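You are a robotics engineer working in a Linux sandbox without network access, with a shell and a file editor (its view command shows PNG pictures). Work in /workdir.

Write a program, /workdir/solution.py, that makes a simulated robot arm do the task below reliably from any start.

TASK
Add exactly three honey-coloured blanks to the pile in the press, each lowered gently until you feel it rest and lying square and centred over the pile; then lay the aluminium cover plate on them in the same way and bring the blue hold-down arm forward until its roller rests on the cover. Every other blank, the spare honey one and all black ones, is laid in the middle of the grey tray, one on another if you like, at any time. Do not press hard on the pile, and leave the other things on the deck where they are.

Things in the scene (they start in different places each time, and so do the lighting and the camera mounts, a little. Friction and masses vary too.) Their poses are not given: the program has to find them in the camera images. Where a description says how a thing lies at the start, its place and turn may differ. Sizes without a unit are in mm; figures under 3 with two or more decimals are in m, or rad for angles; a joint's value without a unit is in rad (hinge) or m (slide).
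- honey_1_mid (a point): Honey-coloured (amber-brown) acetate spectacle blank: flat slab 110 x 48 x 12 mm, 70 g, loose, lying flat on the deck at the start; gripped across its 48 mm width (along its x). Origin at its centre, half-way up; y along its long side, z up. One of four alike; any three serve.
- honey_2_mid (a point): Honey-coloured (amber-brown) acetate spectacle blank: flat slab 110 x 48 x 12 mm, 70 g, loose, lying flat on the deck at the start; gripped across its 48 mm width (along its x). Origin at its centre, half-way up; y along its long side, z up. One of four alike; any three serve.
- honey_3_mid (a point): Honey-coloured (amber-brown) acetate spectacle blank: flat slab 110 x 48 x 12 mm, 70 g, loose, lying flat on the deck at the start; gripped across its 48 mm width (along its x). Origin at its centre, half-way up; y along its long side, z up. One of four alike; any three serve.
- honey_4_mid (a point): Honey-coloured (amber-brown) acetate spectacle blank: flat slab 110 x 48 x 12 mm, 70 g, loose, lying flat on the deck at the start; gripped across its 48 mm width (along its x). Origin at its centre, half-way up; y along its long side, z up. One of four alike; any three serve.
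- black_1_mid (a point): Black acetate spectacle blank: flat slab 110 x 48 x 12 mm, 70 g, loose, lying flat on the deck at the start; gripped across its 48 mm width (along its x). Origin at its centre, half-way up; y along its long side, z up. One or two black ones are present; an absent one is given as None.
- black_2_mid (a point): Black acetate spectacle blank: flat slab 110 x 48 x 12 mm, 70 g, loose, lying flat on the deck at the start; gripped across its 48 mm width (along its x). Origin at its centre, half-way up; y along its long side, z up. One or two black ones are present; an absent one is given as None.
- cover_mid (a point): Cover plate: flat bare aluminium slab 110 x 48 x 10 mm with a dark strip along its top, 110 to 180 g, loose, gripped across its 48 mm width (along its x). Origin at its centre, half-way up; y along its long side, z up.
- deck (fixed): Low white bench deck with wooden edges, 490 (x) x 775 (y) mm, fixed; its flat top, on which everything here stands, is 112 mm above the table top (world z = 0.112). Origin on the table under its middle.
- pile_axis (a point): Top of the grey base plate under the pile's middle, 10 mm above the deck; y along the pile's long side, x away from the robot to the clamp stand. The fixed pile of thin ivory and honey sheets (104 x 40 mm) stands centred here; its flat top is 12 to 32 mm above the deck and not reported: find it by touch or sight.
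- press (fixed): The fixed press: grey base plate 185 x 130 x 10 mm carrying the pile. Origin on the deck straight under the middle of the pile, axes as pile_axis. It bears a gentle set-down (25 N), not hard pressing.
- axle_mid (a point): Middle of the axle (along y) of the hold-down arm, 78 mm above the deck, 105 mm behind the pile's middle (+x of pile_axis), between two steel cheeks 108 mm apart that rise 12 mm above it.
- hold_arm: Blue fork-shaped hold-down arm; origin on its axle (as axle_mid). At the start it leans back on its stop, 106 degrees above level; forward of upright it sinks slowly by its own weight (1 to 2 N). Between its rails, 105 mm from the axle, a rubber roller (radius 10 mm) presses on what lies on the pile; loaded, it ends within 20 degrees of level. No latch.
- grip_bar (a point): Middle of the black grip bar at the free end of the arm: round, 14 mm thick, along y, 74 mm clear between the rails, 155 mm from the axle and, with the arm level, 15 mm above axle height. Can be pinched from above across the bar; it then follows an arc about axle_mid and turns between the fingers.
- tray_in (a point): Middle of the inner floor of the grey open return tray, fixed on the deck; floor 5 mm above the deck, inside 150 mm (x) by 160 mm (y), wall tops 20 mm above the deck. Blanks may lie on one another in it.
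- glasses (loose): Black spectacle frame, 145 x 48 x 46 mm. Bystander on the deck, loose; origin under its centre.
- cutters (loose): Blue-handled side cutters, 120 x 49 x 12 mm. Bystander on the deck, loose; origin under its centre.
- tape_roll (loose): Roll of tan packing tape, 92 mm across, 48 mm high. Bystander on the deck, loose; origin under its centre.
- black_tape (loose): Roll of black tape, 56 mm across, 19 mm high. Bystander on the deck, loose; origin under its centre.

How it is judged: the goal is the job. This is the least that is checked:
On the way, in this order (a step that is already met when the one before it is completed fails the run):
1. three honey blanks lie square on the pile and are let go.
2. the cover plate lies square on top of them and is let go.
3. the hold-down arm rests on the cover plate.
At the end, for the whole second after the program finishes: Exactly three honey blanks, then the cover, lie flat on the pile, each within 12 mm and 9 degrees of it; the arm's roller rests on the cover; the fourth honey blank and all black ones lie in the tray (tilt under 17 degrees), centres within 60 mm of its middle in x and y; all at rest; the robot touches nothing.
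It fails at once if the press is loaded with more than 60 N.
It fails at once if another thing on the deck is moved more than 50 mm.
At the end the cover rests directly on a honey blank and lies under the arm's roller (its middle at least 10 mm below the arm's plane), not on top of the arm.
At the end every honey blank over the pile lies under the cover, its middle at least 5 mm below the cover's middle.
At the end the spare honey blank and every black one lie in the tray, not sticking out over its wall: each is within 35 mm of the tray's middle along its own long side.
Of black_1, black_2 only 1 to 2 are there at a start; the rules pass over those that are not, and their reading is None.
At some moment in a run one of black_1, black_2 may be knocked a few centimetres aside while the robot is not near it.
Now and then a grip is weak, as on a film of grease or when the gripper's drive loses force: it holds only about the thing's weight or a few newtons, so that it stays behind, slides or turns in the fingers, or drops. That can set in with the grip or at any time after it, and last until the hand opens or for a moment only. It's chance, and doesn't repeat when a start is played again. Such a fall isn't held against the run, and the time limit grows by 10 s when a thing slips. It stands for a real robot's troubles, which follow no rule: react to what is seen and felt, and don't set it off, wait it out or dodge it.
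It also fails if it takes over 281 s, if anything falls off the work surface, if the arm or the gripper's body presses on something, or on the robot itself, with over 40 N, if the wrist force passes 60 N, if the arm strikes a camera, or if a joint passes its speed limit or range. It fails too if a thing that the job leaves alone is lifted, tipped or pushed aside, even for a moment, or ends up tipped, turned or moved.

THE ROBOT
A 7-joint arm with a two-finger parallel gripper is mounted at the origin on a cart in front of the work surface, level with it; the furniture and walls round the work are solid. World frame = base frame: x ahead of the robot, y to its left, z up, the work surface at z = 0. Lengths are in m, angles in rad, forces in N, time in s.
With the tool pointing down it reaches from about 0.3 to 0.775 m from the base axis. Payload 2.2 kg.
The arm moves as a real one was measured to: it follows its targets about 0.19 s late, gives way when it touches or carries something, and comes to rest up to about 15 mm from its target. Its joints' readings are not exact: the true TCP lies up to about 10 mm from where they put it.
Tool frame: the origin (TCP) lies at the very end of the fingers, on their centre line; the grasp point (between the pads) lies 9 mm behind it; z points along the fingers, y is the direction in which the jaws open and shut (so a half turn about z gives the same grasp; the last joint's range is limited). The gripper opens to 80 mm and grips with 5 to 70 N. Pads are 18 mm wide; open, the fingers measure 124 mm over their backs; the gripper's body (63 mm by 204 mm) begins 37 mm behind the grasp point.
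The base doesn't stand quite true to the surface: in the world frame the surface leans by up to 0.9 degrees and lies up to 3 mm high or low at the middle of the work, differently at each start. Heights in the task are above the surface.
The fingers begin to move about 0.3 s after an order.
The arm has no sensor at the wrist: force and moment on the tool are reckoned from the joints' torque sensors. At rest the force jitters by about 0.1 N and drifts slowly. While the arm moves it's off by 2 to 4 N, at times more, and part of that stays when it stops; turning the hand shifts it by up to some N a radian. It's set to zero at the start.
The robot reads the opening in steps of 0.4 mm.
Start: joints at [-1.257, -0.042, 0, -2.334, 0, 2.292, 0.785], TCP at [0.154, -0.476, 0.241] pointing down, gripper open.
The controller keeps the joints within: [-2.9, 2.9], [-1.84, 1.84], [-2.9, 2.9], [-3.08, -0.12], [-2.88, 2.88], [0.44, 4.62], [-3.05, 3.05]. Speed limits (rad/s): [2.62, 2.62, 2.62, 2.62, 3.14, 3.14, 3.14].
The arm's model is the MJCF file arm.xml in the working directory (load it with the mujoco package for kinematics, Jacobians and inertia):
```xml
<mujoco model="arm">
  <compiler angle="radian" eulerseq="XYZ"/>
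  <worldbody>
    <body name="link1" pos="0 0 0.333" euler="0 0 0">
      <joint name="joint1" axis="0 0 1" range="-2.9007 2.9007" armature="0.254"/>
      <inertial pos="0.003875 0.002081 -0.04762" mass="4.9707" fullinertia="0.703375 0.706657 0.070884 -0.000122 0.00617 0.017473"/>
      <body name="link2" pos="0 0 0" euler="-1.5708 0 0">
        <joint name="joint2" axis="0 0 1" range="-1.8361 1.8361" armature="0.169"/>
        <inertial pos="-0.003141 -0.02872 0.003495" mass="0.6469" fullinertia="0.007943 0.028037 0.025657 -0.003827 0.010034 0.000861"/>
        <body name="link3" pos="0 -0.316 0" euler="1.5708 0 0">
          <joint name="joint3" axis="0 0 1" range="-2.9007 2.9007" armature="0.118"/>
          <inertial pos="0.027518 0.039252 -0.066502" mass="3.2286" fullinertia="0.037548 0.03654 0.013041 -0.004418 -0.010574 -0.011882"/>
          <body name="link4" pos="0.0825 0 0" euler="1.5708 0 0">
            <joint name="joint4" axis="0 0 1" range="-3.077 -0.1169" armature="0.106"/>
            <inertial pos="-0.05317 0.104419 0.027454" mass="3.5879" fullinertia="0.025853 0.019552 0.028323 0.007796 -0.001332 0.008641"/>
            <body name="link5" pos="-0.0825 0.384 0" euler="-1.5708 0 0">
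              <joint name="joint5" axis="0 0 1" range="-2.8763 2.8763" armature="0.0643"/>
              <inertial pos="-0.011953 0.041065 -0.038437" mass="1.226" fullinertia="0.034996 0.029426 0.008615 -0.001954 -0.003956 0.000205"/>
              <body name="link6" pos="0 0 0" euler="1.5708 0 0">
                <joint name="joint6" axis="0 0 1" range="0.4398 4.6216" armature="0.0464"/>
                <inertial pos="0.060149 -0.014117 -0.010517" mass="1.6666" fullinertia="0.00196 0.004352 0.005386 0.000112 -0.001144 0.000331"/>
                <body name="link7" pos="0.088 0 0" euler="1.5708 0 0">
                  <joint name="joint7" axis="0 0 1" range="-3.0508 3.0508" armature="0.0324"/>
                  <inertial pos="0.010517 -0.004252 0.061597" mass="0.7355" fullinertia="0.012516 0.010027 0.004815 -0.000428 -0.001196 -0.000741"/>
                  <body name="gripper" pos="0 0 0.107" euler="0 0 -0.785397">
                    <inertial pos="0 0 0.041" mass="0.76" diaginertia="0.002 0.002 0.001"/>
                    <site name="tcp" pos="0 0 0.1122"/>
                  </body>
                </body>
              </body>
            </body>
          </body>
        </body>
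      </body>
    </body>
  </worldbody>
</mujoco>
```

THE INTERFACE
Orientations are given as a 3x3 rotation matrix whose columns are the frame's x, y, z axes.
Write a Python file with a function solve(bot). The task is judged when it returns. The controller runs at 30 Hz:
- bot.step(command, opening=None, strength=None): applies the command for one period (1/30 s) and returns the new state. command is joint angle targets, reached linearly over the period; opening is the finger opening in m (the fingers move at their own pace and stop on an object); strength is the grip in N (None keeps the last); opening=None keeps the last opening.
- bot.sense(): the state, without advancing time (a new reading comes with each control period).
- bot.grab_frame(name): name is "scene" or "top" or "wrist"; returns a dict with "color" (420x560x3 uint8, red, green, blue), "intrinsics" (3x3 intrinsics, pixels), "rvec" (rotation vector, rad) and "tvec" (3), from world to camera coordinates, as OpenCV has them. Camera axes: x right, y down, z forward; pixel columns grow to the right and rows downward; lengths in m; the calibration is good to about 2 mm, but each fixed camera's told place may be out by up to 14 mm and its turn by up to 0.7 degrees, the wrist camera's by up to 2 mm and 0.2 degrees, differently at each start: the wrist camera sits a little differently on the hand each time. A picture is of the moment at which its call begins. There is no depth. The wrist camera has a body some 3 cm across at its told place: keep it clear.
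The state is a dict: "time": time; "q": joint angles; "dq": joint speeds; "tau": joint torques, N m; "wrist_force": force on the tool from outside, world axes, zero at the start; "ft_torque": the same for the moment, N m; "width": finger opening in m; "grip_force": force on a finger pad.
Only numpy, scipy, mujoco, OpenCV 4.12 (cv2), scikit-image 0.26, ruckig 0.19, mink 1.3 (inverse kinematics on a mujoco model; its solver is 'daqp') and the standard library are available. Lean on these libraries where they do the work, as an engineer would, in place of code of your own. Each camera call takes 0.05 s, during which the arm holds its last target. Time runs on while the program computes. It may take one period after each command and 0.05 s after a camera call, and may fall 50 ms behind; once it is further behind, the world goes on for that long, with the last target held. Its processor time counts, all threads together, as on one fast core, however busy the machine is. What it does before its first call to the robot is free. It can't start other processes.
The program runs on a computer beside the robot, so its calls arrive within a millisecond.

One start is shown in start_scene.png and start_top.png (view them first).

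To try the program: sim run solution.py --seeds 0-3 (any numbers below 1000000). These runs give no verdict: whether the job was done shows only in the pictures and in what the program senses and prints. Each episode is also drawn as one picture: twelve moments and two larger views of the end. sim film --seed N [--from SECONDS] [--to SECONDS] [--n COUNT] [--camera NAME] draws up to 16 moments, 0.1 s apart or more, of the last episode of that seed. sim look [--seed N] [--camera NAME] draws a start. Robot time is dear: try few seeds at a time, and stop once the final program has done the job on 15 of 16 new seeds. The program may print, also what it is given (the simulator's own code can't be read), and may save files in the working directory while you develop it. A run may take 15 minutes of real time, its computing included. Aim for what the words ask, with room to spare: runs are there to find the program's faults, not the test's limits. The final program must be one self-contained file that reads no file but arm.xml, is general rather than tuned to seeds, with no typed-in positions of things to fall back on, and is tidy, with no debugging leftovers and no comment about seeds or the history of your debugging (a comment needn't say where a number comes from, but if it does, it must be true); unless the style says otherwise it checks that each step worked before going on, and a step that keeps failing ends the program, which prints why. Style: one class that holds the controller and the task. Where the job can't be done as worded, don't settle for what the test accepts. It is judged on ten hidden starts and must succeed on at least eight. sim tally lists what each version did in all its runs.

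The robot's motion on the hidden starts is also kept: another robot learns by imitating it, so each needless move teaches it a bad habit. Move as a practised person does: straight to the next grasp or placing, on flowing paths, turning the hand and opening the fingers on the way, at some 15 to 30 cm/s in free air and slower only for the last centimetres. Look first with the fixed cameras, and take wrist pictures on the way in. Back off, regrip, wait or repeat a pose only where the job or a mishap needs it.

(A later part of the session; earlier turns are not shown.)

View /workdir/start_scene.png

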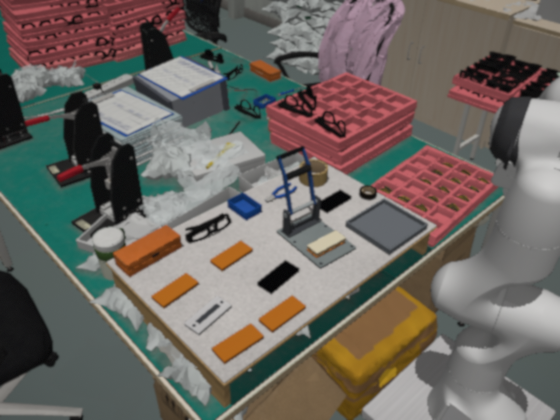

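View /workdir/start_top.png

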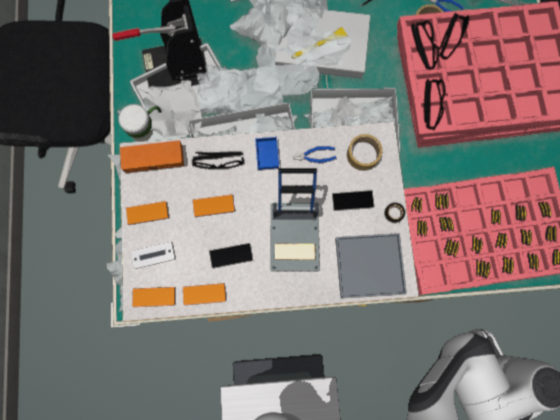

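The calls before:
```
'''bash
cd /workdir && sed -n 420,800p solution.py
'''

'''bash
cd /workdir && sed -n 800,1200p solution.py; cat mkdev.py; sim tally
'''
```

```text
        lookout = np.r_[to_world(self.tray.pose, (-0.10, -0.14, 0.15)), self.pose[3], 0, 0]
        self.travel(lambda: lookout, headroom=0.0)
        self.wait(LAG)
        if not self.search_from_top(slab, 0.65):
            raise Mishap(f"the {slab.kind} slab is nowhere to be seen")

    # ---------------------------------------------------------------- hand and arm

    def read(self, state):
        self.state, self.now = state, state["time"]
        self.measured.update(np.array(state["q"]))
        tool = self.measured.get_transform_frame_to_world("tcp", "site")
        self.hand = make_pose(tool.translation(), tool.rotation().as_matrix() @ TOOL_IN_HAND,
                              state["q"][0] + state["q"][2] - state["q"][6] - np.pi / 4)

    def joints_for(self, pose):
        tool = mink.SO3.from_matrix(rotation(pose) @ TOOL_IN_HAND)
        self.tool_task.set_target(mink.SE3.from_rotation_and_translation(tool, pose[:3]))
        for _ in range(2):
            move = mink.solve_ik(self.planned, [self.tool_task, self.elbow_task], 1.0, "daqp", 1e-6,
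                                 limits=self.joint_limits)
            self.planned.integrate_inplace(move, 1.0)
        return self.planned.q

    def recall(self, times):
        """The reference at past times: joint angles and poses."""
        stamps = [entry[0] for entry in self.trail]
        values = np.array([np.r_[entry[1], entry[2]] for entry in self.trail])
        return np.split(np.array([np.interp(times, stamps, column) for column in values.T]).T, [7], axis=-1)

    def lead(self, speed, acceleration):
        """How far the target must run ahead of the compliant arm to drive it at this speed and acceleration."""
        model, data = self.measured.model, self.measured.data
        jacobian, inertial = np.zeros((6, 7)), np.zeros(7)
        mujoco.mj_forward(model, data)
        mujoco.mj_jacBody(model, data, jacobian[:3], jacobian[3:], model.body("gripper").id)
        mujoco.mj_mulM(model, data, inertial, acceleration)
        damper = JOINT_DAMPER + jacobian.T @ FLANGE_DAMPER @ jacobian
        torque = inertial + damper @ speed + FRICTION * np.tanh(speed / 0.008)
        return np.linalg.solve(JOINT_SPRING + jacobian.T @ FLANGE_SPRING @ jacobian, torque)

    def command(self, pose, stiff=True):
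        """One control period: the hand follows `pose` LAG late. A stiff arm also trims away what error remains."""
        self.pose = pose
        self.trail.append((self.now + PERIOD, self.joints_for(pose), pose))
        before, q, after = self.recall(self.now + PERIOD - PREVIEW + PREVIEW * np.array([-1, 0, 1]))[0]
        lead = self.lead((after - before) / (2 * PREVIEW), (after - 2 * q + before) / PREVIEW ** 2)
        self.error += 0.5 * (np.clip(self.recall(self.now - LAG)[0] - self.state["q"], -0.03, 0.03) - self.error)
        if stiff:
            self.trim = np.clip(self.trim + 2.0 * PERIOD * self.error, -0.06, 0.06)
        self.read(self.bot.step(q + lead + self.trim + 0.6 * self.error, self.opening, self.strength))
        self.forces.append(np.array(self.state["wrist_force"]))

    def wait(self, seconds, until=lambda: False, stiff=False):
        end = self.now + seconds
        while self.now < end and not until():
            self.command(self.pose, stiff)

    def grip(self, width):
        self.opening = 0.0
        self.wait(0.35, stiff=True)
        self.wait(1.2, until=lambda: self.state["width"] < width + 0.001)
        self.wait(2 * PERIOD)
        if abs(self.state["width"] - width) > 0.004:
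            raise Mishap(f"the fingers closed to {1000 * self.state['width']:.0f} mm")

    def release(self, opening, meanwhile=lambda: None):
        self.held, self.opening = None, opening
        wide_enough = min(max(self.state["width"] + 0.002, opening - 0.018), opening - 0.002)
        self.wait(0.1)
        meanwhile()
        self.wait(1.2, until=lambda: self.state["width"] > wide_enough)
        if self.state["width"] <= wide_enough:
            raise Mishap("the fingers do not open")

    def felt(self):
        """The change of force over the last half second, which the sensor's slow drift does not reach."""
        if len(self.forces) < 18:
            return np.zeros(3)
        forces = np.array(self.forces)
        return forces[-2:].mean(axis=0) - np.median(forces[-18:-7], axis=0)

    def ease_off(self, trim):
        """After a touch, take the reference back to where the hand has come to rest."""
        self.pose = self.recall(self.now - LAG)[1]
        self.pose[2] = self.hand[2]
        self.trim, self.error = trim, np.zeros(7)
        self.trail.clear()
        self.trail.append((self.now, self.joints_for(self.pose), self.pose))

    # ---------------------------------------------------------------- paths

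    def clearance(self, poses):
        """For each pose, the least distance of hand and wrist from the press's stand and arm and tall bystanders."""
        across, rail = np.linspace(-0.045, 0.045, 10), np.linspace(0, BAR[0], 18)
        rods = [(on_arm(0, 0, 0, across), 0.0), (on_arm(self.arm_angle, *ROLLER, across), ROLLER_RADIUS),
                (on_arm(self.arm_angle, *BAR, across), 0.007)]
        for side in (-1, 1):
            rods.append((on_arm(self.arm_angle, rail, np.interp(rail, (ROLLER[0], BAR[0]), (0, BAR[1])), side * 0.043), 0.006))
            for edge in (-1, 1):
                rods.append((np.linspace(AXLE + [edge * 0.016, side * 0.056, -0.065],
                                         AXLE + [edge * 0.007, side * 0.056, 0.007], 7), 0.005))
        points = np.vstack([to_world(self.press.pose, np.vstack([p for p, _ in rods])),
                            self.tall + self.press.pose[:3] - self.press.surveyed[:3]])
        radii = np.concatenate([np.full(len(p), r) for p, r in rods] + [np.zeros(len(self.tall))])

        frames = rotation(poses)
        local = (points - poses[:, None, :3]) @ frames
        boxes = HAND_BOXES + [((0, 0, 0.03), (0.042 if self.held else 0.052, 0.012, 0.03), 0.0)]
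        distances = [box_distance(local, *box) for box in boxes]
        if self.held:
            distances.append(box_distance(to_local(self.held.in_hand, local), 0, SLAB_HALF[self.held.kind], 0.0))
        centres, axes = wrist_frames(poses)
        wrist = (points - centres[:, None]) @ axes
        distances.append(box_distance(wrist, *WRIST_BOX))
        return (np.min(distances, axis=0) - radii).min(axis=1)

    def finger_room(self, poses, opening, slab):
        """For each pose, the least distance of the open fingertips from everything round the slab."""
        boxes = [(s.pose, (0, 0, 0), SLAB_HALF[s.kind]) for s in self.slabs if s is not slab]
        boxes.append((self.press.pose, (0, 0, 0), (0.020, 0.052, self.press.floor)))
        for sign in (-1, 1):
            boxes.append((self.tray.pose, (sign * 0.0775, 0, 0.01), (0.0025, 0.085, 0.01)))
            boxes.append((self.tray.pose, (0, sign * 0.0825, 0.01), (0.080, 0.0025, 0.01)))
        tips = np.vstack([corners((sign * (opening / 2 + 0.007), 0, 0.004), (0.007, 0.009, 0.003)) for sign in (-1, 1)])
        tips = tips @ rotation(poses).transpose(0, 2, 1) + poses[:, None, :3]
        room = np.min([box_distance(to_local(pose, tips), *box, 0.0) for pose, *box in boxes], axis=(0, 2))
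        clutter = self.clutter + (self.corrected(slab.pose) - slab.pose)[:3]
        clutter = clutter[np.linalg.norm(clutter - slab.pose[:3], axis=1) < 0.09]
        beside = abs((clutter - poses[:, None, :3]) @ rotation(poses))
        gaps = box_distance(beside, (opening / 2 + 0.009, 0, 0), (0.009, 0.01, 0.1), 0.003)
        return np.minimum(room, gaps.min(axis=1, initial=1.0))

    def curve(self, goal, vias, height, turned_by):
        """A spline that rises from the present pose, passes the via points and comes straight down on the goal.

        The hand has done its turning at the share `turned_by` of the way.
        """
        start = self.pose
        track = np.vstack([start[:2], *vias, goal[:2]])
        run = np.r_[0, np.cumsum(np.linalg.norm(np.diff(track, axis=0), axis=1) + 1e-6)]
        shares = np.linspace(0, 1, int(run[-1] / 0.075) + 3)
        middle = start + np.minimum(shares / turned_by, 1)[:, None] * (goal - start)
        middle[:, :2] = make_interp_spline(run / run[-1], track, k=1)(shares)
        middle[:, 2] = height
        middle[0, 2] -= 0.12 * (height - start[2])
        middle[-1, 2] -= 0.12 * (height - goal[2])
        control = np.vstack([start, (start + middle[0]) / 2, middle, 0.4 * goal + 0.6 * middle[-1], goal])
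        if abs(height - start[2]) < 0.01:
            control = control[2:]
            control[0] = start
        knots = np.r_[0, 0, 0, np.linspace(0, 1, len(control) - 2), 1, 1, 1]
        return BSpline(knots, control, 3)(np.linspace(0, 1, 180))

    def route(self, goal, headroom):
        """The shortest of a family of curves that keeps clear of the press, over the pile if that is still unseen."""
        ground = self.press.pose[2]
        lowest = max(goal[2] + headroom, ground + 0.08, ground + self.stack_height(self.press) + 0.03,
                     min(self.pose[2] + 0.055, ground + 0.135), self.pose[2] - 0.005)
        ends = to_local(self.press.pose, [self.pose[:3], goal[:3]])
        unseen = not self.press.fits and not self.held and ends[0, 1] * ends[1, 1] < 0
        detours = [] if unseen else [[]]
        for front, wide in itertools.product((0.045, 0.065) if unseen else (0.02, 0.04, 0.065), (0.10, 0.16, 0.23)):
            leave, arrive = ([(-front, np.sign(v) * wide if abs(v) > 0.05 else v, 0)] if u > -front else []
                             for u, v, _ in ends)
            detours.append(leave + [(-front, 0, 0)] * int(unseen) + arrive)
        paths = [self.curve(goal, to_world(self.press.pose, d)[:, :2] if d else [], lowest + extra, 0.65 if unseen else 1)
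                 for d, extra in itertools.product(detours, (0, 0.03))]
        paths.sort(key=lambda p: np.linalg.norm(np.diff(p[:, :3], axis=0), axis=1).sum())
        best, best_spare = None, -np.inf
        for path in paths:
            poses = np.vstack([path[::6], goal])
            room = self.clearance(poses)
            wanted = np.full(len(poses), 0.022)
            for end in (0, -1):
                away = np.linalg.norm(poses[:, :2] - poses[end, :2], axis=1)
                wanted = np.minimum(wanted, min(room[end], 0.012) - 0.001 + 0.12 * away)
            spare = min((room - wanted).min(), np.hypot(*poses[:, :2].T).min() - 0.31)
            if spare > best_spare:
                best, best_spare = path, spare
            if spare >= 0:
                break
        return best

    def travel(self, goal, watch=(), target=None, headroom=0.05, doubt=0.0, opening=None):
        """Go to goal(), which pictures may change on the way; with `doubt` in its height, go on until touch."""
        aim = goal()
        path = self.route(aim, headroom)
        creep = 0.0
        if doubt:
            path = np.vstack([path, np.linspace(aim, raised(aim, -doubt - 0.012), 20)[1:]])
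            creep = 2 * doubt + 0.012
        return self.follow(path, creep, shift=lambda: goal() - aim, watch=watch, target=target, opening=opening)

    @staticmethod
    def timing(path, creep, speed, brisk):
        """The path as a smooth function of time, and at sample times how much of its length is left."""
        steps = np.diff(path[:, :3], axis=0)
        lengths = np.linalg.norm(steps, axis=1) + 1e-7
        gone = np.r_[0, np.cumsum(lengths)]
        left = gone[-1] - gone
        arrival = CREEP_SPEED + 3.2 * np.maximum(left - creep, 0) if creep else 0.035 + 0.06 * brisk + 3.0 * left
        bends = np.linalg.norm(np.gradient(steps / lengths[:, None], axis=0), axis=1) / lengths
        paces = [1 / arrival[1:], 1 / (0.08 + 3.5 * gone[1:]), np.full(len(lengths), 1 / speed),
                 np.sqrt(np.minimum(gaussian_filter1d(bends, 4), 100) / 1.2),
                 np.linalg.norm(np.diff(path[:, 3:], axis=0), axis=1) / lengths / TURN_SPEED,
                 abs(np.diff(elbow_angles(path))) / lengths / ELBOW_SPEED]
        times = np.r_[0, np.cumsum(lengths * np.linalg.norm(paces, 6, axis=0))]
        even = np.linspace(0, times[-1], int(times[-1] / 0.02) + 8)
        samples = np.pad(make_interp_spline(times, path, k=1)(even), ((12, 12), (0, 0)), "reflect", reflect_type="odd")
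        return make_interp_spline(even, gaussian_filter1d(samples, 3, axis=0)[12:-12]), times, left

    def follow(self, path, creep=0.0, speed=CRUISE_SPEED, shift=lambda: np.zeros(6), watch=(), target=None,
               opening=None, stiff=True, brisk=False):
        """Run along the path, slowing towards its end, of which the last `creep` metres are felt for a touch.

        The last stretch before that waits until the hand is lined up and has seen its `target`.
        The fingers go to `opening` once they are clear of the start.
        Returns whether a touch ended the move.
        """
        pose_at, times, left = self.timing(path, creep, speed, brisk)
        gate = np.interp(-creep - (0.006 if creep else 0.02), -left, times)

        # Axis 0 is the path's own clock; the other six carry the correction of its goal.
        motion, profile, generator = ruckig.InputParameter(7), ruckig.Trajectory(7), ruckig.Ruckig(7)
        motion.synchronization = ruckig.Synchronization.No
        motion.max_velocity = [1.0] + [0.10] * 3 + [0.8] * 3
        motion.max_acceleration = [4.0] + [0.4] * 3 + [3.0] * 3
        motion.max_jerk = [30.0] + [3.0] * 3 + [20.0] * 3
        clock, deadline = self.now, self.now + times[-1] + 3.0
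        correction, cleared, trouble, trims = shift(), brisk or not stiff, None, deque([self.trim], maxlen=8)
        while True:
            at = motion.current_position[0]
            remaining = np.interp(at, times, left) - creep
            if opening and left[0] - creep - remaining > 0.025:
                self.opening = opening
            if not trouble:
                try:
                    if self.glance(watch, remaining):
                        correction = shift()
                    self.check_safety(deadline)
                except Mishap as why:
                    trouble, stop = why, min(at + 0.2, times[-1])
            if remaining < 0.06 and not cleared:
                behind = (np.abs(correction - motion.current_position[1:])
                          + np.abs(self.recall(self.now - LAG)[1] - self.hand))
                cleared = (np.all(behind < [0.004, 0.005, 0.005, 0.04, 0.04, 0.04])
                           and (target is None or target.looks > 0 and target.range < CLOSE_LOOK))
            if remaining < 0.015 and not brisk and self.felt()[2] > (TOUCH_FORCE if creep else 2 * TOUCH_FORCE):
                self.ease_off(trims[0])
                return True
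            motion.target_position = [stop if trouble else times[-1] if cleared else gate, *correction]
            generator.calculate(motion, profile)
            elapsed, clock = min(self.now + PERIOD - clock, 0.1), self.now + PERIOD
            motion.current_position, motion.current_velocity, motion.current_acceleration = profile.at_time(elapsed)
            self.command(pose_at(motion.current_position[0]) + motion.current_position[1:], stiff)
            trims.append(self.trim)
            if profile.duration <= elapsed and (trouble or cleared):
                if trouble:
                    raise trouble
                return False

    def check_safety(self, deadline):
        if self.held and self.state["width"] < 0.044:
            raise Mishap(f"the {self.held.kind} slab slipped out of the fingers")
        if self.held:
            self.held.last_held = compose(self.hand, self.held.in_hand)
        if np.linalg.norm(self.felt()) > BUMP_FORCE:
            raise Mishap("the hand bumped into something")
        if self.now > deadline:
            raise Mishap("the hand could not line up with its goal")

    # ---------------------------------------------------------------- looking

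    def picture(self, name):
        """A picture with its projection, and a mask of the pixels that the robot does not hide."""
        frame = self.bot.grab_frame(name)
        turn, shift = cv2.Rodrigues(np.array(frame["rvec"], float))[0], np.ravel(frame["tvec"])
        view = Record(name=name, color=frame["color"], matrix=np.array(frame["intrinsics"]) @ np.c_[turn, shift],
                      eye=-turn.T @ shift, hand=self.hand, free=np.ones(frame["color"].shape[:2], np.uint8))
        if name == "wrist":
            gap = self.state["width"] / 2
            solids = [to_world(self.hand, corners((side * (gap + 0.012), 0, 0.024), (0.015, 0.012, 0.026)))
                      for side in (-1, 1)]
        else:
            joints = self.measured.data.xpos[2:]
            solids = [np.vstack([corners(a, 0.085), corners(b, 0.085)]) for a, b in zip(joints, joints[1:])]
            solids.append(to_world(self.hand, corners((0, 0.02, 0.07), (0.11, 0.07, 0.07))))
        for solid in solids:
            self.hide(view, solid)
        self.read(self.bot.sense())
        self.last_picture = self.now
        return view

    @staticmethod
    def hide(view, solid):
        cv2.fillConvexPoly(view.free, cv2.convexHull(project(view, solid).astype(np.int32)), 0)

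    @staticmethod
    def even_out(view, size):
        """The picture with only its dark marks narrower than `size` pixels; broad shadows are gone."""
        grey = view.color.max(axis=2)
        ground = cv2.morphologyEx(cv2.blur(grey, (3, 3)), cv2.MORPH_CLOSE, np.ones((size, size)))
        return Record(**{**vars(view), "color": cv2.cvtColor(cv2.divide(grey, ground, scale=200), cv2.COLOR_GRAY2RGB)})

    def close_up(self, slab):
        """A wrist picture of a slab, whose outline does not show against stacked slabs of its own colour."""
        view = self.picture("wrist")
        for other in self.tray.stack + self.press.stack:
            if other is not slab and other.kind == slab.kind:
                self.hide(view, to_world(other.pose, corners(0, (0.021, 0.053, 0.005))))
        if slab.kind != "cover":
            return view
        middle = compose(view.hand, slab.in_hand) if slab is self.held else slab.pose
        span = np.linalg.norm(np.diff(project(view, to_world(middle, [(-0.012, 0, 0), (0.012, 0, 0)])), axis=0))
        return self.even_out(view, int(np.clip(span, 40, 120)) | 1)

    def survey(self):
        """Find the deck and everything on it with the fixed cameras."""
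        top, scene, wrist = self.picture("top"), self.picture("scene"), self.picture("wrist")
        self.lens = wrist.matrix @ np.vstack([np.c_[rotation(self.hand), self.hand[:3]], [0, 0, 0, 1]])
        ahead = np.array([0.55, 0, DECK_Z, 0, 0, 0])  # the middle of the arm's reach
        self.deck = self.best_match(top, "deck", ahead, (0.2, 0.2), [0], 0.01)
        self.white = float(np.percentile(self.rectify(top, self.deck, DECK_HALF, 0.01)[0].max(axis=2), 70))

        self.press, self.tray = (
            self.new_thing(top, kind, raised(self.best_match(top, kind, raised(self.deck, 0.015), DECK_HALF - 0.04,
                                                             np.linspace(-0.32, 0.32, 9), 0.005), -0.015))
            for kind in ("press", "tray"))
        slanted = self.fit(scene, self.press, self.press.pose, (0.03, 0.03, 0, 0.03, 0, 0, 0.008), (14, 6, 3, 2))
        self.scene_offset = np.zeros(6)
        if slanted and slanted.support > 0.5:
            self.press.floor = np.clip(slanted.floor, 0.012, 0.032)
            self.scene_offset = slanted.pose - self.press.pose
        for kind, least, most in (("honey", 4, 4), ("black", 1, 2), ("cover", 1, 1)):
            hits = [hit for hit in self.search_deck(top, kind) if self.off_fixtures(hit.pose[:3], 0.0)]
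            found = [hit for n, hit in enumerate(hits[:most]) if hit.score > (0.65 if n < least else 0.8)]
            if len(found) < least:
                raise Mishap(f"the top camera shows {len(found)} {kind} slabs")
            self.slabs += [self.new_thing(top, kind, hit.pose) for hit in found]
        self.clutter, self.tall = self.find_bystanders(top)

    def off_fixtures(self, points, margin):
        """Which points of the top view lie beside the tray and the press with its upright arm."""
        return ((box_distance(to_local(self.press.pose, points), (0.095, 0, 0), (0.15, 0.068, 0.1), margin) > 0)
                & (box_distance(to_local(self.tray.pose, points), 0, (0.08, 0.085, 0.1), margin) > 0))

    def find_bystanders(self, top):
        """Points on whatever else is on the deck: all of it, and the tan and orange things, which are tall."""
        patch, plane = self.rectify(top, raised(self.deck, 0.02), DECK_HALF - 0.015, 0.005)
        value = patch.max(axis=2)
        rows, columns = np.nonzero((value < 0.4 * self.white) | (patch.min(axis=2) < 0.7 * value))
        points = np.c_[columns, rows, np.ones(len(rows))] @ plane.T
        other = self.off_fixtures(points, 0.012)
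        for slab in self.slabs:
            other &= box_distance(to_local(slab.pose, points), 0, (0.024, 0.055, 0.1), 0.012) > 0
        tall = other & (self.cue("honey", patch[rows, columns]) > 0.3) & (rows % 2 == 0) & (columns % 2 == 0)
        return points[other], points[tall] + 0.019 * (top.eye - points[tall]) / (top.eye[2] - points[tall, 2:])

    def best_match(self, view, kind, *search):
        hits = self.match(view, kind, *search)
        if not hits:
            raise Mishap(f"the {view.name} camera does not show the {kind}")
        return hits[0].pose

    def new_thing(self, top, kind, pose):
        thing = Record(kind=kind, pose=pose, looks=0, range=np.inf, place=None, lost=False, tumbled=False, moved=False,
                       fits=[], stack=[], floor=TRAY_FLOOR if kind == "tray" else 0.022, offset=(0, 0),
                       opening=SLAB_OPENING)
        fit = self.fit(top, thing, pose, (0.005, 0.005, 0, 0.1, 0, 0, 0), (3, 2))
        thing.pose = thing.surveyed = fit.pose if fit else pose
        return thing

    def search_deck(self, top, kind):
        """Likely places of a slab in the top view. The cover's small marks get a second, finer comparison."""
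        hits = self.match(top, kind, raised(self.deck, 0.012), DECK_HALF, HALF_TURN, 0.005)
        if kind == "cover":
            even = self.even_out(top, 9)
            hits = [finer for hit in hits[:30] if self.is_pale(top, hit.pose)
                    for finer in self.match(even, kind, hit.pose, (0.012, 0.016), (-0.08, 0, 0.08), 0.002)[:1]]
            hits.sort(key=lambda hit: -hit.score)
```

```text
            hits.sort(key=lambda hit: -hit.score)
        return [Record(pose=raised(hit.pose, -SLAB_HALF[kind][2]), score=hit.score) for hit in hits]

    def is_pale(self, top, pose):
        """Whether a slab's footprint in the top view is nearly free of colour and of black."""
        patch = self.rectify(top, pose, (0.018, 0.048), 0.003)[0]
        value = patch.max(axis=2)
        return np.mean((patch.min(axis=2) < 0.75 * value - 5) | (value < 0.18 * self.white)) < 0.12

    def corrected(self, pose):
        """A pose from the top camera, less its error: planes fitted to what the wrist camera has measured."""
        if not self.anchors:
            return pose
        places, errors, noises = (np.array(column) for column in zip(*self.anchors.values()))
        terms = np.c_[np.full(len(places), 0.03), 0.012 * (places - pose[:2])] / noises[:, None]
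        planes = np.linalg.solve(terms.T @ terms + np.eye(3), terms.T @ (errors / noises[:, None]))
        return pose + np.r_[0.03 * planes[0], 0, 0, 0]

    def in_view(self, thing, whole=True):
        """Whether the wrist camera now has the thing in its picture, or at least the near two thirds of it."""
        half = (0.05, 0.078, 0) if thing is self.press else (0.024, 0.058, 0)
        centre = (0, 0, 0.006)
        if not whole:
            centre, half = (0, 0.02, 0.006), (0.024, 0.036, 0)
        local = to_local(self.hand, to_world(facing(thing.pose, self.hand[3]), corners(centre, half)))
        pixels = project(Record(matrix=self.lens), local)
        return local[:, 2].mean() < -0.015 and np.all((pixels > 8) & (pixels < (552, 412)))

    def glance(self, watch, remaining):
        """Take a picture if one of the watched things calls for it; returns whether one was taken."""
        if self.now < self.last_picture + 0.15:
            return False
        for thing in watch:
            distance = np.linalg.norm(self.hand[:3] - thing.pose[:3])
            if thing is self.held:
                wanted, look = thing.looks == 0 and remaining < 0.08, self.look_in_hand
            elif thing is self.tray:
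                wanted, look = thing.looks == 0 and distance < 0.3, self.look_in_tray
            elif thing.kind in ("press", "deck"):
                wanted = not (self.held or thing.stack) and thing.looks < 2 and self.in_view(thing)
                look = self.look_at_press
            elif thing.place:
                leaving = np.linalg.norm(self.hand[:2] - thing.pose[:2]) > 0.015
                wanted, look = not thing.checked and self.in_view(thing, whole=not leaving), self.look_at_laid
            else:
                wanted = (remaining < 0.16 and (thing.looks == 0 or distance < CLOSE_LOOK < thing.range)
                          and (distance < 0.065 or self.in_view(thing)))
                look = self.look_at_loose
            if wanted:
                look(thing)
                return True
        return False

    def update(self, thing, pose):
        """Adopt a pose seen by the wrist camera, and move what it has not seen yet along with it."""
        thing.pose, thing.range = pose, np.linalg.norm(self.hand[:3] - pose[:3])
        thing.looks += 1
        surprise = np.linalg.norm(pose[:3] - self.corrected(thing.surveyed)[:3])
        if thing is self.press or not (thing.tumbled or thing.moved) and surprise < (0.015 if self.anchors else 0.05):
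            noise = 0.0012 if thing.range < CLOSE_LOOK else 0.003
            self.anchors[id(thing)] = thing.surveyed[:2], pose[:3] - thing.surveyed[:3], noise
        for other in self.slabs + [self.tray, self.press]:
            if other.range == np.inf and not (other.stack or other.tumbled):
                other.pose = self.corrected(other.surveyed)
        sink = self.corrected(self.press.surveyed)[2] - self.press.pose[2]
        self.press.pose, self.press.floor = raised(self.press.pose, sink), self.press.floor - sink

    def look_at_press(self, press):
        """Measure the pile and its base plate; the best-supported of the fits so far are averaged."""
        view = self.picture("wrist")
        guesses = [press.pose]
        if not press.fits:
            hits = self.match(view, "pile", raised(press.pose, press.floor), np.array([0.045, 0.045]), [0], 0.002)
            guesses = [raised(hit.pose, -press.floor) for hit in hits[:1]] + guesses
        for guess in guesses:
            fit = self.fit(view, press, guess, (0.02, 0.02, 0.005, 0.02, 0, 0, 0.006), (18, 9, 4, 2))
            if fit and fit.support > 0.7:
                press.fits.append(fit)
                good = [f for f in press.fits if f.support > max(g.support for g in press.fits) - 0.1]
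                press.floor = np.mean([f.floor for f in good])
                return self.update(press, np.mean([f.pose for f in good], axis=0))

    def look_in_tray(self, tray):
        """See from the top camera whether a black blank has been knocked off the stack in the tray."""
        tray.looks += 1
        if not tray.stack or tray.stack[-1].kind != "black":
            return
        slab, top = tray.stack[-1], self.picture("top")
        error = self.corrected(tray.surveyed) - tray.surveyed
        hits = self.match(top, "black", raised(slab.pose - error, 0.006), np.array([0.075, 0.075]),
                          np.linspace(-0.8, 0.8, 9), 0.004)
        if not hits or hits[0].score < 0.65 or not self.unhidden(top, hits[0].pose):
            return
        seen = raised(hits[0].pose + error, -0.006)
        across, along, _ = to_local(tray.pose, seen[:3])
        if np.all(abs(to_local(slab.seat, seen[:3])[:2]) < (0.008, 0.012)):
            return
        print(f"{self.now:.1f} s: a black blank has been knocked aside in the tray.")
        slab.pose, tray.opening, alone = seen, NARROW_OPENING, len(tray.stack) == 1
        if abs(across) < (0.039 if alone else 0.021):
            tray.offset = (0.7 * across, 0.7 * along)
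        elif alone:
            tray.stack.pop()
            tray.offset = (across - 0.07 * np.sign(across), 0)
        else:
            self.leaning = tray.stack.pop()
            raise Mishap("it no longer lies flat on the other one")

    def is_another(self, pose, slab):
        """Whether a pose is that of some other slab of the same kind."""
        return any(s is not slab and s.kind == slab.kind and np.all(abs(to_local(s.pose, pose[:3])) < (0.015, 0.02, 0.008))
                   and abs(facing(pose, s.pose[3])[3] - s.pose[3]) < 0.2 for s in self.slabs)

    def fit_loose(self, view, slab, hit):
        """The pose of a slab from a template match, if its outline bears that out. A tumbled slab may lie tilted."""
        guess = compose(hit.pose, [0, 0, -SLAB_HALF[slab.kind][2], 0, 0, 0])
        fit = self.fit(view, slab, guess * [1, 1, 1, 1, 0, 0], (0.01, 0.01, 0.006, 0.1, 0, 0, 0), (10, 4, 2))
        if slab.tumbled and (not fit or fit.support < 0.97):
            tilted = self.fit(view, slab, guess, (0.01, 0.01, 0.01, 0.1, 0.1, 0.1, 0), (14, 8, 4, 2))
            if tilted and (not fit or tilted.support > fit.support + 0.05):
                fit = tilted
        return fit if fit and fit.support > 0.65 and not self.is_another(fit.pose, slab) else None

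    def look_at_loose(self, slab):
        view = self.close_up(slab)
        top_face = compose(slab.pose, [0, 0, SLAB_HALF[slab.kind][2], 0, 0, 0])
        for reach, turns in ((0.02, [0]), (0.06, np.linspace(-0.6, 0.6, 7))):
            for hit in self.match(view, slab.kind, top_face, np.array([reach, reach]), turns, 0.003)[:2]:
                if fit := self.fit_loose(view, slab, hit):
                    return self.update(slab, fit.pose)

    def search_under_hand(self, slab, ground):
        view = self.close_up(slab)
        hits = []
        for height in np.arange(0.012, max(self.stack_height(self.press), self.stack_height(self.tray)) + 0.02, 0.014):
            hits += self.match(view, slab.kind, raised(ground, height), np.array([0.11, 0.13]), HALF_TURN, 0.004)[:3]
        hits.sort(key=lambda hit: -hit.score)
        for hit in hits[:8]:
            if hit.score > 0.6 and (fit := self.fit_loose(view, slab, hit)):
                slab.pose, slab.lost = fit.pose, False
                return True
        return False

    def search_from_top(self, slab, least_score):
        top = self.picture("top")
        taken = [s.pose for s in self.slabs if s.kind == slab.kind and (s is not slab or s.range == np.inf)]
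        for hit in self.search_deck(top, slab.kind):
            pose = self.corrected(hit.pose)
            if (hit.score > least_score and self.unhidden(top, hit.pose)
                    and all(np.linalg.norm(other[:2] - pose[:2]) > 0.025 for other in taken)):
                slab.pose, slab.lost = pose, False
                return True
        return False

    @staticmethod
    def unhidden(view, pose):
        pixels = project(view, to_world(pose, corners((0, 0, 0), (0.02, 0.04, 0))))
        return cv2.remap(view.free, pixels[None].astype(np.float32), None, cv2.INTER_NEAREST).mean() > 0.7

    def look_for_knocks(self):
        """Bring the places of the black blanks that still lie on the deck up to date."""
        blacks = [s for s in self.slabs if s.kind == "black" and not (s.moved or s.tumbled)]
        top = self.picture("top") if blacks else None
        for slab in blacks:
            hits = self.match(top, "black", raised(slab.surveyed, 0.006), np.array([0.07, 0.07]),
                              np.linspace(-0.8, 0.8, 9), 0.005)
            hits = [h for h in hits if h.score > 0.8 and self.unhidden(top, h.pose)
                    and not self.is_another(self.corrected(raised(h.pose, -0.006)), slab)]
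            if hits:
                seen = self.new_thing(top, "black", raised(hits[0].pose, -0.006)).pose
                if np.any(abs(seen - slab.surveyed) > (0.006, 0.006, 1, 0.1, 1, 1)):
                    print(f"{self.now:.1f} s: a black blank has been knocked aside.")
                    slab.surveyed, slab.pose = seen, self.corrected(seen)

    def look_in_hand(self, slab, fussy=True):
        """See whether the held slab has slid or turned in the fingers; if `fussy`, a large turn stops the move."""
        view = self.close_up(slab)
        slab.looks += 1
        best = None
        for turn in (0, -0.2, 0.2, -0.45, 0.45, -0.7, 0.7):
            guess = compose(view.hand, slab.in_hand + [0, 0, 0, 0, 0, turn])
            fit = self.fit(view, slab, guess, (0.002, 0.008, 0.004, 0.01, 0, 0.1, 0), (20, 8, 2))
            if fit and (not best or fit.support > best.support):
                best = fit
            if best and best.support > 0.8:
                break
        if best and best.support > 0.6:
            seen = compose(invert(view.hand), best.pose) * [0, 1, 1, 0, 0, 1]
            change = abs(seen - slab.in_hand)
            if np.any(change > (1, 0.003, 0.003, 1, 1, 0.06)):
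                slab.in_hand = seen
                if fussy and np.any(change > (1, 0.008, 1, 1, 1, 0.12)):
                    raise Mishap(f"the {slab.kind} slab has shifted in the fingers")

    def look_at_laid(self, slab):
        """Check that the slab last laid lies where it should; if not, it is laid again."""
        view, place = self.close_up(slab), slab.place
        fit = None
        for across, along in ((0, 0), (-0.01, 0), (0.01, 0), (0, -0.012), (0, 0.012), (-0.02, 0), (0.02, 0)):
            trial = self.fit(view, slab, compose(slab.seat, (across, along, 0, 0, 0, 0)),
                             (0.01, 0.01, 0.003, 0.1, 0, 0, 0), (16, 6, 2))
            if trial and (not fit or trial.support > fit.support + 0.05):
                fit = trial
            if fit and fit.support > 0.8:
                break
        slab.looks += 1
        if fit and fit.support > 0.65 and not self.is_another(fit.pose, slab):
            slab.pose = fit.pose
            limits = (0.007, 0.007, 0.007, 0.08) if place is self.press else (0.012, 0.015, 0.008, 0.25)
            slab.checked = np.all(abs(compose(invert(slab.seat), fit.pose)[:4]) < limits)
        elif slab.looks < 2:
            return
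        else:
            slab.lost = True
        if not slab.checked:
            place.stack.pop()
            slab.place, slab.tumbled, self.unfinished = None, True, (slab, place)
            raise Mishap(f"the {slab.kind} slab does not lie square in the {place.kind}")
        self.setbacks = 0

    def see_arm_angle(self):
        """The angle at which the hold-down arm's rails best cover blue in the wrist and scene pictures."""
        angles = np.radians(np.arange(-20, 108, 0.5))
        rails = on_arm(angles[:, None, None], np.linspace(0.02, 0.12, 15)[:, None], 0.002, np.array([-0.041, 0.041]))
        score = 0
        for name, press in (("wrist", self.press.pose), ("scene", self.press.surveyed + self.scene_offset)):
            view = self.picture(name)
            red, green, blue = np.moveaxis(view.color.astype(np.float32), -1, 0)
            blueness = np.clip((blue - red) / (red + green + blue + 40) - 0.08, 0, 0.15)
            points = to_world(press, rails.reshape(-1, 3))
            pixels = project(view, points).astype(np.float32)
            pixels[points[:, 2] > view.eye[2] - 0.02] = -1
            score += cv2.remap(cv2.GaussianBlur(blueness, (0, 0), 1), pixels.reshape(len(angles), -1, 2), None,
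                               cv2.INTER_LINEAR).mean(axis=1)
        return angles[np.argmax(gaussian_filter1d(score, 2))]

    # ---------------------------------------------------------------- image processing

    @staticmethod
    def cue(kind, rgb):
        """A shade that is higher on the thing than around it, in light and in shadow."""
        red, green, blue = np.moveaxis(rgb.astype(np.float32), -1, 0)
        total = red + green + blue + 40
        if kind == "honey":
            return 3 * np.clip((red - blue) / total, 0, 0.33)
        if kind == "pile":
            return 0.5 * np.log(total) + 4 * np.clip((red - blue) / total, -0.05, 0.08)
        if kind == "black":
            return -np.log(np.maximum(np.maximum(red, green), blue) + 12)
        return -np.log(total)

    @staticmethod
    def rectify(view, pose, reach, pixel):
        """The picture as if seen from straight above the pose, and the map from its pixels to the world."""
        half = np.round(np.array(reach) / pixel).astype(int)
        axes = rotation(pose)[:, :2] * pixel
        plane = np.c_[axes, pose[:3] - axes @ half]
        return cv2.warpPerspective(view.color, view.matrix @ np.vstack([plane, [0, 0, 1]]), tuple(2 * half + 1),
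                                   flags=cv2.WARP_INVERSE_MAP | cv2.INTER_LINEAR,
                                   borderMode=cv2.BORDER_REPLICATE), plane

    @staticmethod
    def draw(kind, pixel):
        """The sketch of `kind` as a picture, and the column and row of its origin."""
        step = 1000 * pixel
        (first, last, half, ground), *rectangles = SKETCH[kind]
        first, last, half = (round(size / step) for size in (first, last, half))
        x, y = np.meshgrid(np.arange(first, last + 1) * step, np.arange(-half, half + 1) * step)
        sketch = np.full(x.shape, ground, np.float32)
        for low, high, length, shade in rectangles:
            inside = np.clip(np.min([x - low, high - x, length - abs(y)], axis=0) / step + 0.5, 0, 1)
            sketch += inside * (shade - sketch)
        return sketch, (-first, half)

    def likeness(self, kind, patch, sketch):
        """Slabs are compared by their shades. Large things lie partly in shadow: their edges and greyness count."""
        def mean(a):
            return cv2.blur(a, sketch.shape[::-1], anchor=(0, 0))[:1 - sketch.shape[0], :1 - sketch.shape[1]]

        def slopes(a):
            down, right = np.gradient(a)
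            return np.maximum(np.dstack([down, -down, right, -right]), 0)

        image = self.cue(kind, patch)
        if kind in ("deck", "press", "tray"):
            edges, wanted = np.clip(slopes(image) / 0.04 - 0.3, 0, 1), slopes(sketch)
            coloured = np.float32(cv2.cvtColor(patch, cv2.COLOR_RGB2HSV)[..., 1] > 90)
            return cv2.matchTemplate(edges, wanted / wanted.sum(), cv2.TM_CCORR) - mean(coloured) * (kind != "deck")
        contrast = np.sqrt(np.maximum(mean(image ** 2) - mean(image) ** 2, 0)) / sketch.std()
        return cv2.matchTemplate(image, sketch, cv2.TM_CCOEFF_NORMED) * (contrast > (0.1 if kind == "pile" else 0.25))

    def match(self, view, kind, around, reach, turns, pixel):
        """Places within `reach` (x, y) of a pose that look like the sketch of `kind`, best first."""
        sketch, origin = self.draw(kind, pixel)
        margin = pixel * (np.array(sketch.shape[::-1]) - origin)
        hits = []
        for turn in turns:
            pose = around + [0, 0, 0, turn, 0, 0]
            c, s = abs(np.cos(turn)), abs(np.sin(turn))
            patch, plane = self.rectify(view, pose, np.array([[c, s], [s, c]]) @ reach + margin, pixel)
            score = self.likeness(kind, patch, sketch)
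            for row, column in np.argwhere((score > 0.4) & (score == cv2.dilate(score, np.ones((7, 7))))):
                where = plane @ [column + origin[0], row + origin[1], 1]
                hits.append(Record(pose=np.r_[where, pose[3:]], score=score[row, column]))
        hits.sort(key=lambda hit: -hit.score)
        places = np.array([hit.pose[:3] for hit in hits]).reshape(-1, 3)
        open_, best = np.all(abs(to_local(around, places)[:, :2]) < reach, axis=1), []
        while open_.any():
            best.append(hits[np.argmax(open_)])
            open_ &= np.any(abs(to_local(best[-1].pose, places)[:, :2]) > (0.035, 0.075), axis=1)
        return best

    @staticmethod
    def shape(thing):
        """The boxes whose outlines are fitted: cue, centre, half sizes."""
        if thing.kind == "press":
            return [("press", (0.0425, 0, 0.005), (0.0925, 0.065, 0.005)),
                    ("pile", (0, 0, 0.005 + thing.floor / 2), (0.020, 0.052, thing.floor / 2 - 0.005))]
        if thing.kind == "tray":
            return [("tray", (0, 0, 0.01), (0.078, 0.083, 0.01))]
        if thing.kind == "cover":
            return [("cover", (0, 0, 0.005), (0.007, 0.035, 0))] + [
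                ("cover", (0, y, 0.005), (0.004, 0.004, 0)) for y in (-0.046, 0.046)]
        return [(thing.kind, (0, 0, 0), np.array(SLAB_HALF[thing.kind]) - 0.0003)]  # less its rounded edges

    @staticmethod
    def outline(centre, half, eye):
        """Points along the silhouette of a box (if square, a dot) seen from `eye`, and the edge's direction there."""
        centre, half = np.array(centre), np.array(half)
        if half[0] == half[1]:
            around = np.linspace(0, 2 * np.pi, 10, endpoint=False)
            ring = np.c_[np.cos(around), np.sin(around), 0 * around]
            return centre + ring * half, np.cross(ring, (0, 0, 1))
        points, tangents = [], []
        for along, sign_a, sign_b in itertools.product((0, 1), (-1, 1), (-1, 1)):
            a, b = (along + 1) % 3, (along + 2) % 3
            count = int(half[along] / 0.0025) - 1
            if (sign_a * (eye - centre)[a] > half[a]) != (sign_b * (eye - centre)[b] > half[b]):
                edge = np.zeros((max(count, 4), 3))
                edge[:, along], edge[:, a], edge[:, b] = np.linspace(-1, 1, len(edge) + 2)[1:-1], sign_a, sign_b
                points.append(centre + edge * half)
                tangents.append(np.tile(np.eye(3)[along], (len(edge), 1)))
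        return np.vstack(points), np.vstack(tangents)

    def find_edges(self, view, pose, kind, centre, half, window, usable):
        """For the unhidden points of a box's outline, the edge in the picture within `window` pixels of each."""
        points, tangents = self.outline(centre, half, to_local(pose, view.eye))
        at = project(view, to_world(pose, points))
        along = project(view, to_world(pose, points + 0.001 * tangents)) - at
        normals = along[:, ::-1] * [1, -1] / np.linalg.norm(along, axis=1, keepdims=True)
        normals *= np.sign(np.sum(normals * (at - project(view, to_world(pose, [centre]))), axis=1, keepdims=True))
        offsets = np.arange(-window - 3, window + 4)
        lines = (at[:, None] + offsets[:, None] * normals[:, None]).astype(np.float32)
        free = cv2.remap(usable, lines, None, cv2.INTER_NEAREST)
        rgb = cv2.remap(view.color, lines, None, cv2.INTER_LINEAR, borderMode=cv2.BORDER_REPLICATE).astype(np.float32)
        shade = self.cue(kind, rgb)
        drop = (shade[:, 2:-4] - shade[:, 4:-2]) * free[:, :-6] * free[:, 6:]
        peak = np.argmax(drop * (1 - 0.4 * (offsets[3:-3] / window) ** 2), axis=1)[:, None]
        near = peak + np.arange(5)
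        change = np.take_along_axis(np.sum((rgb[:, :-2] - rgb[:, 2:]) ** 2, axis=2), near, axis=1) + 1e-6
        edges = at + normals * np.average(offsets[near + 1], axis=1, weights=change)[:, None]
        found = np.take_along_axis(drop, peak, axis=1)[:, 0] > 0.08
        lifts = (kind == "pile") & (points[:, 2] > centre[2])
        return [a[free[:, window:window + 7].all(axis=1)] for a in (points, lifts, normals, edges, found)]

    def press_masks(self, view, pose, base, pile):
        """The base plate's edge counts where pile and stand do not hide it, the pile's where the plate is behind it."""
        around_base, off_base = (Record(matrix=view.matrix, free=free) for free in (view.free.copy(), view.free.copy()))
        self.hide(around_base, to_world(pose, corners(pile[1], pile[2])))
        self.hide(around_base, to_world(pose, corners((0.125, 0, 0.04), (0.04, 0.07, 0.04))))
        self.hide(off_base, to_world(pose, corners(base[1], base[2])))
        return around_base.free, view.free - off_base.free

    def fit(self, view, thing, guess, slack, windows):
        """Fit the thing's outline to edges in the picture, searched for in ever narrower windows.

        `slack` is how far the six values of the pose and the pile's height are expected to be out.
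        """
        start, slack = np.r_[guess, thing.floor], np.array(slack, float)
        loose = np.diag(slack)[slack > 0]
        change = np.zeros(len(loose))
        tolerance = 2.8 if thing.kind == "press" else 1.2  # pixels; the pile's sheets are a little staggered
        for window in windows:
            values = start + change @ loose
            shape = self.shape(Record(kind=thing.kind, floor=values[6]))
            masks = self.press_masks(view, values[:6], *shape) if thing.kind == "press" else [view.free] * len(shape)
            parts = [self.find_edges(view, values[:6], *box, window, mask) for box, mask in zip(shape, masks)]
            points, lifts, normals, edges, found = (np.concatenate(column) for column in zip(*parts))
            if found.sum() < 12:
                return None

            def misfit(x):
                trial = start + x @ loose
                moved = points + np.outer(lifts, [0, 0, trial[6] - values[6]])
                return np.sum((project(view, to_world(trial[:6], moved)) - edges) * normals, axis=1)

            change = least_squares(lambda x: np.r_[misfit(x)[found], 0.5 * x], change, loss="cauchy",
                                   f_scale=max(0.45 * tolerance, window / 6), max_nfev=6).x
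        values = start + change @ loose
        return Record(pose=values[:6], floor=values[6], support=np.mean(found & (abs(misfit(change)) < tolerance)))

# builds dev.py = solution.py + recording
src=open('solution.py').read()
open('dev.py','w').write(src+'''
import pickle,time,os
np.set_printoptions(precision=1,suppress=True,linewidth=170)
U=np.array([1e3,1e3,1e3,57.3,57.3,57.3])
class Rec:
    def __init__(s,b):s.b=b;s.frames=[];s.cmd=[]
    def sense(s):return s.b.sense()
    def step(s,c,o=None,st=None):
        r=s.b.step(c,o,st);s.cmd.append((c,r));return r
    def grab_frame(s,n):
        st=s.b.sense();f=s.b.grab_frame(n);s.frames.append((n,st,f));return f
class Dev(PressLoader):
    def say(s,*a):s.text.append('%.1f '%s.now+' '.join(str(x) for x in a))
    def command(s,pose,stiff=True):
        super().command(pose,stiff); s.log.append((s.now,pose,s.recall(s.now-LAG)[1],s.hand,s.state))
    def fit(s,view,thing,guess,slack,w):
        r=super().fit(view,thing,guess,slack,w)
        s.fits.append((len(s.bot.frames)-1,view.name,thing.kind,guess,r))
        if view.name=='wrist':
            if thing is s.held: s.say('  inhand',thing.kind,r and (compose(invert(view.hand),r.pose)*U,'%.2f'%r.support),thing.in_hand*U)
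            elif thing.place and thing.kind!='press': s.say('  laid',thing.kind,r and (compose(invert(thing.seat),r.pose)*U,'%.2f'%r.support))
            else: s.say('  see',thing.kind,r and (r.pose*U,(r.pose-thing.pose)[:4]*U[:4],'%.2f %.1f'%(r.support,r.floor*1e3)))
        return r
    def choose_grasp(s,slab,pl):
        r=super().choose_grasp(slab,pl);s.say('PICK',slab.kind,slab.pose*U,'side %.2f'%r[0],r[1]*U,r[2]);return r
    def grip(s,w):
        s.say('  err at grip',(s.hand-s.pose)*U);super().grip(w);s.say('  gripped %.1f'%(1e3*s.state['width']),(s.hand-s.pose)*U)
    def ease_off(s,t):
        s.say('  touch',s.felt())
        if s.strength==BAR_GRIP:
            p=to_local(s.press.pose,s.hand[:3])+[0,0,.008]-AXLE;s.summary.append('touch %.1f/%.1f w%.1f'%(np.degrees(np.arctan2(p[2],-p[0]))-5.53,np.degrees(np.arcsin((s.stack_height(s.press)+.013-.078)/.105)),s.state['width']*1e3))
        super().ease_off(t)
    def lay(s,slab,place):
        f=place.floor;super().lay(slab,place);s.say('LAID',slab.kind,place.kind,slab.felt,'early %.1f'%(1e3*(place.floor-f)))
        s.summary.append('%s%+.1f'%(place.kind[0],1e3*(place.floor-f))+('' if slab.felt else '?'))
    def see_arm_angle(s):
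        a=super().see_arm_angle();s.summary.append('arm %.1f want %.1f'%(np.degrees(a),np.degrees(np.arcsin((s.stack_height(s.press)+.013-.078)/.105))));return a
def solve(bot):
    b=Rec(bot);d=Dev(b);d.log=[];d.text=[];d.fits=[];d.summary=[]
    try:d.run()
    finally:
        for n in('top','scene','wrist'):b.grab_frame(n)
        name='r%d'%(time.time()*1000%1e8);e=np.array([x[3]-x[2] for x in d.log])
        print(name,' '.join(d.summary),'| err',abs(e).max(0)[:3]*1e3)
        print('weak',[(round(a[0],1),round(b[4]['grip_force'],1)) for p,a,b in zip(d.log,d.log[1:],d.log[4:]) if p[4]['grip_force']>38>a[4]['grip_force'] and b[4]['width']<.0485])
        print('laid:',*[str((compose(invert(t.seat),t.pose)*U)[[0,1,3]])+('' if t.checked else '?') for t in d.press.stack+d.tray.stack])
        open('/workdir/data/%s.txt'%name,'w').write('\\n'.join(d.text))
        pickle.dump(dict(log=d.log,frames=b.frames,cmd=b.cmd,fits=d.fits),open('/workdir/data/%s.pkl'%name,'wb'))
''')
version 1, probe0.py: 12 runs, on seeds 0-11; peak wrist force 0 N, highest fall 0 mm, largest shift of a thing to be left alone 0 mm
version 2, probe1.py: 1 runs, on seeds 0; peak wrist force 2 N, highest fall 0 mm, largest shift of a thing to be left alone 0 mm
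version 3, probe2.py: 1 runs, on seeds 0; peak wrist force 25 N, highest fall 0 mm, largest shift of a thing to be left alone 0 mm
version 4, dev.py: 1 runs, on seeds 1; peak wrist force 6 N, highest fall 0 mm, largest shift of a thing to be left alone 0 mm
version 5, dev.py: 4 runs, on seeds 0,2-3,5; peak wrist force 11 N, highest fall 4 mm, largest shift of a thing to be left alone 0 mm
version 6, dev.py: 4 runs, on seeds 5,12-14; peak wrist force 34 N, highest fall 0 mm, largest shift of a thing to be left alone 23 mm
version 7, dev.py: 4 runs, on seeds 0,3,13-14; peak wrist force 8 N, highest fall 42 mm, largest shift of a thing to be left alone 0 mm
version 8, fault.py: 2 runs, on seeds 20-21; peak wrist force 12 N, highest fall 76 mm, largest shift of a thing to be left alone 0 mm
version 9, probe0.py: 41 runs, on seeds 20,100-139; peak wrist force 0 N, highest fall 0 mm, largest shift of a thing to be left alone 0 mm
The program as it stands hasn't run.
```

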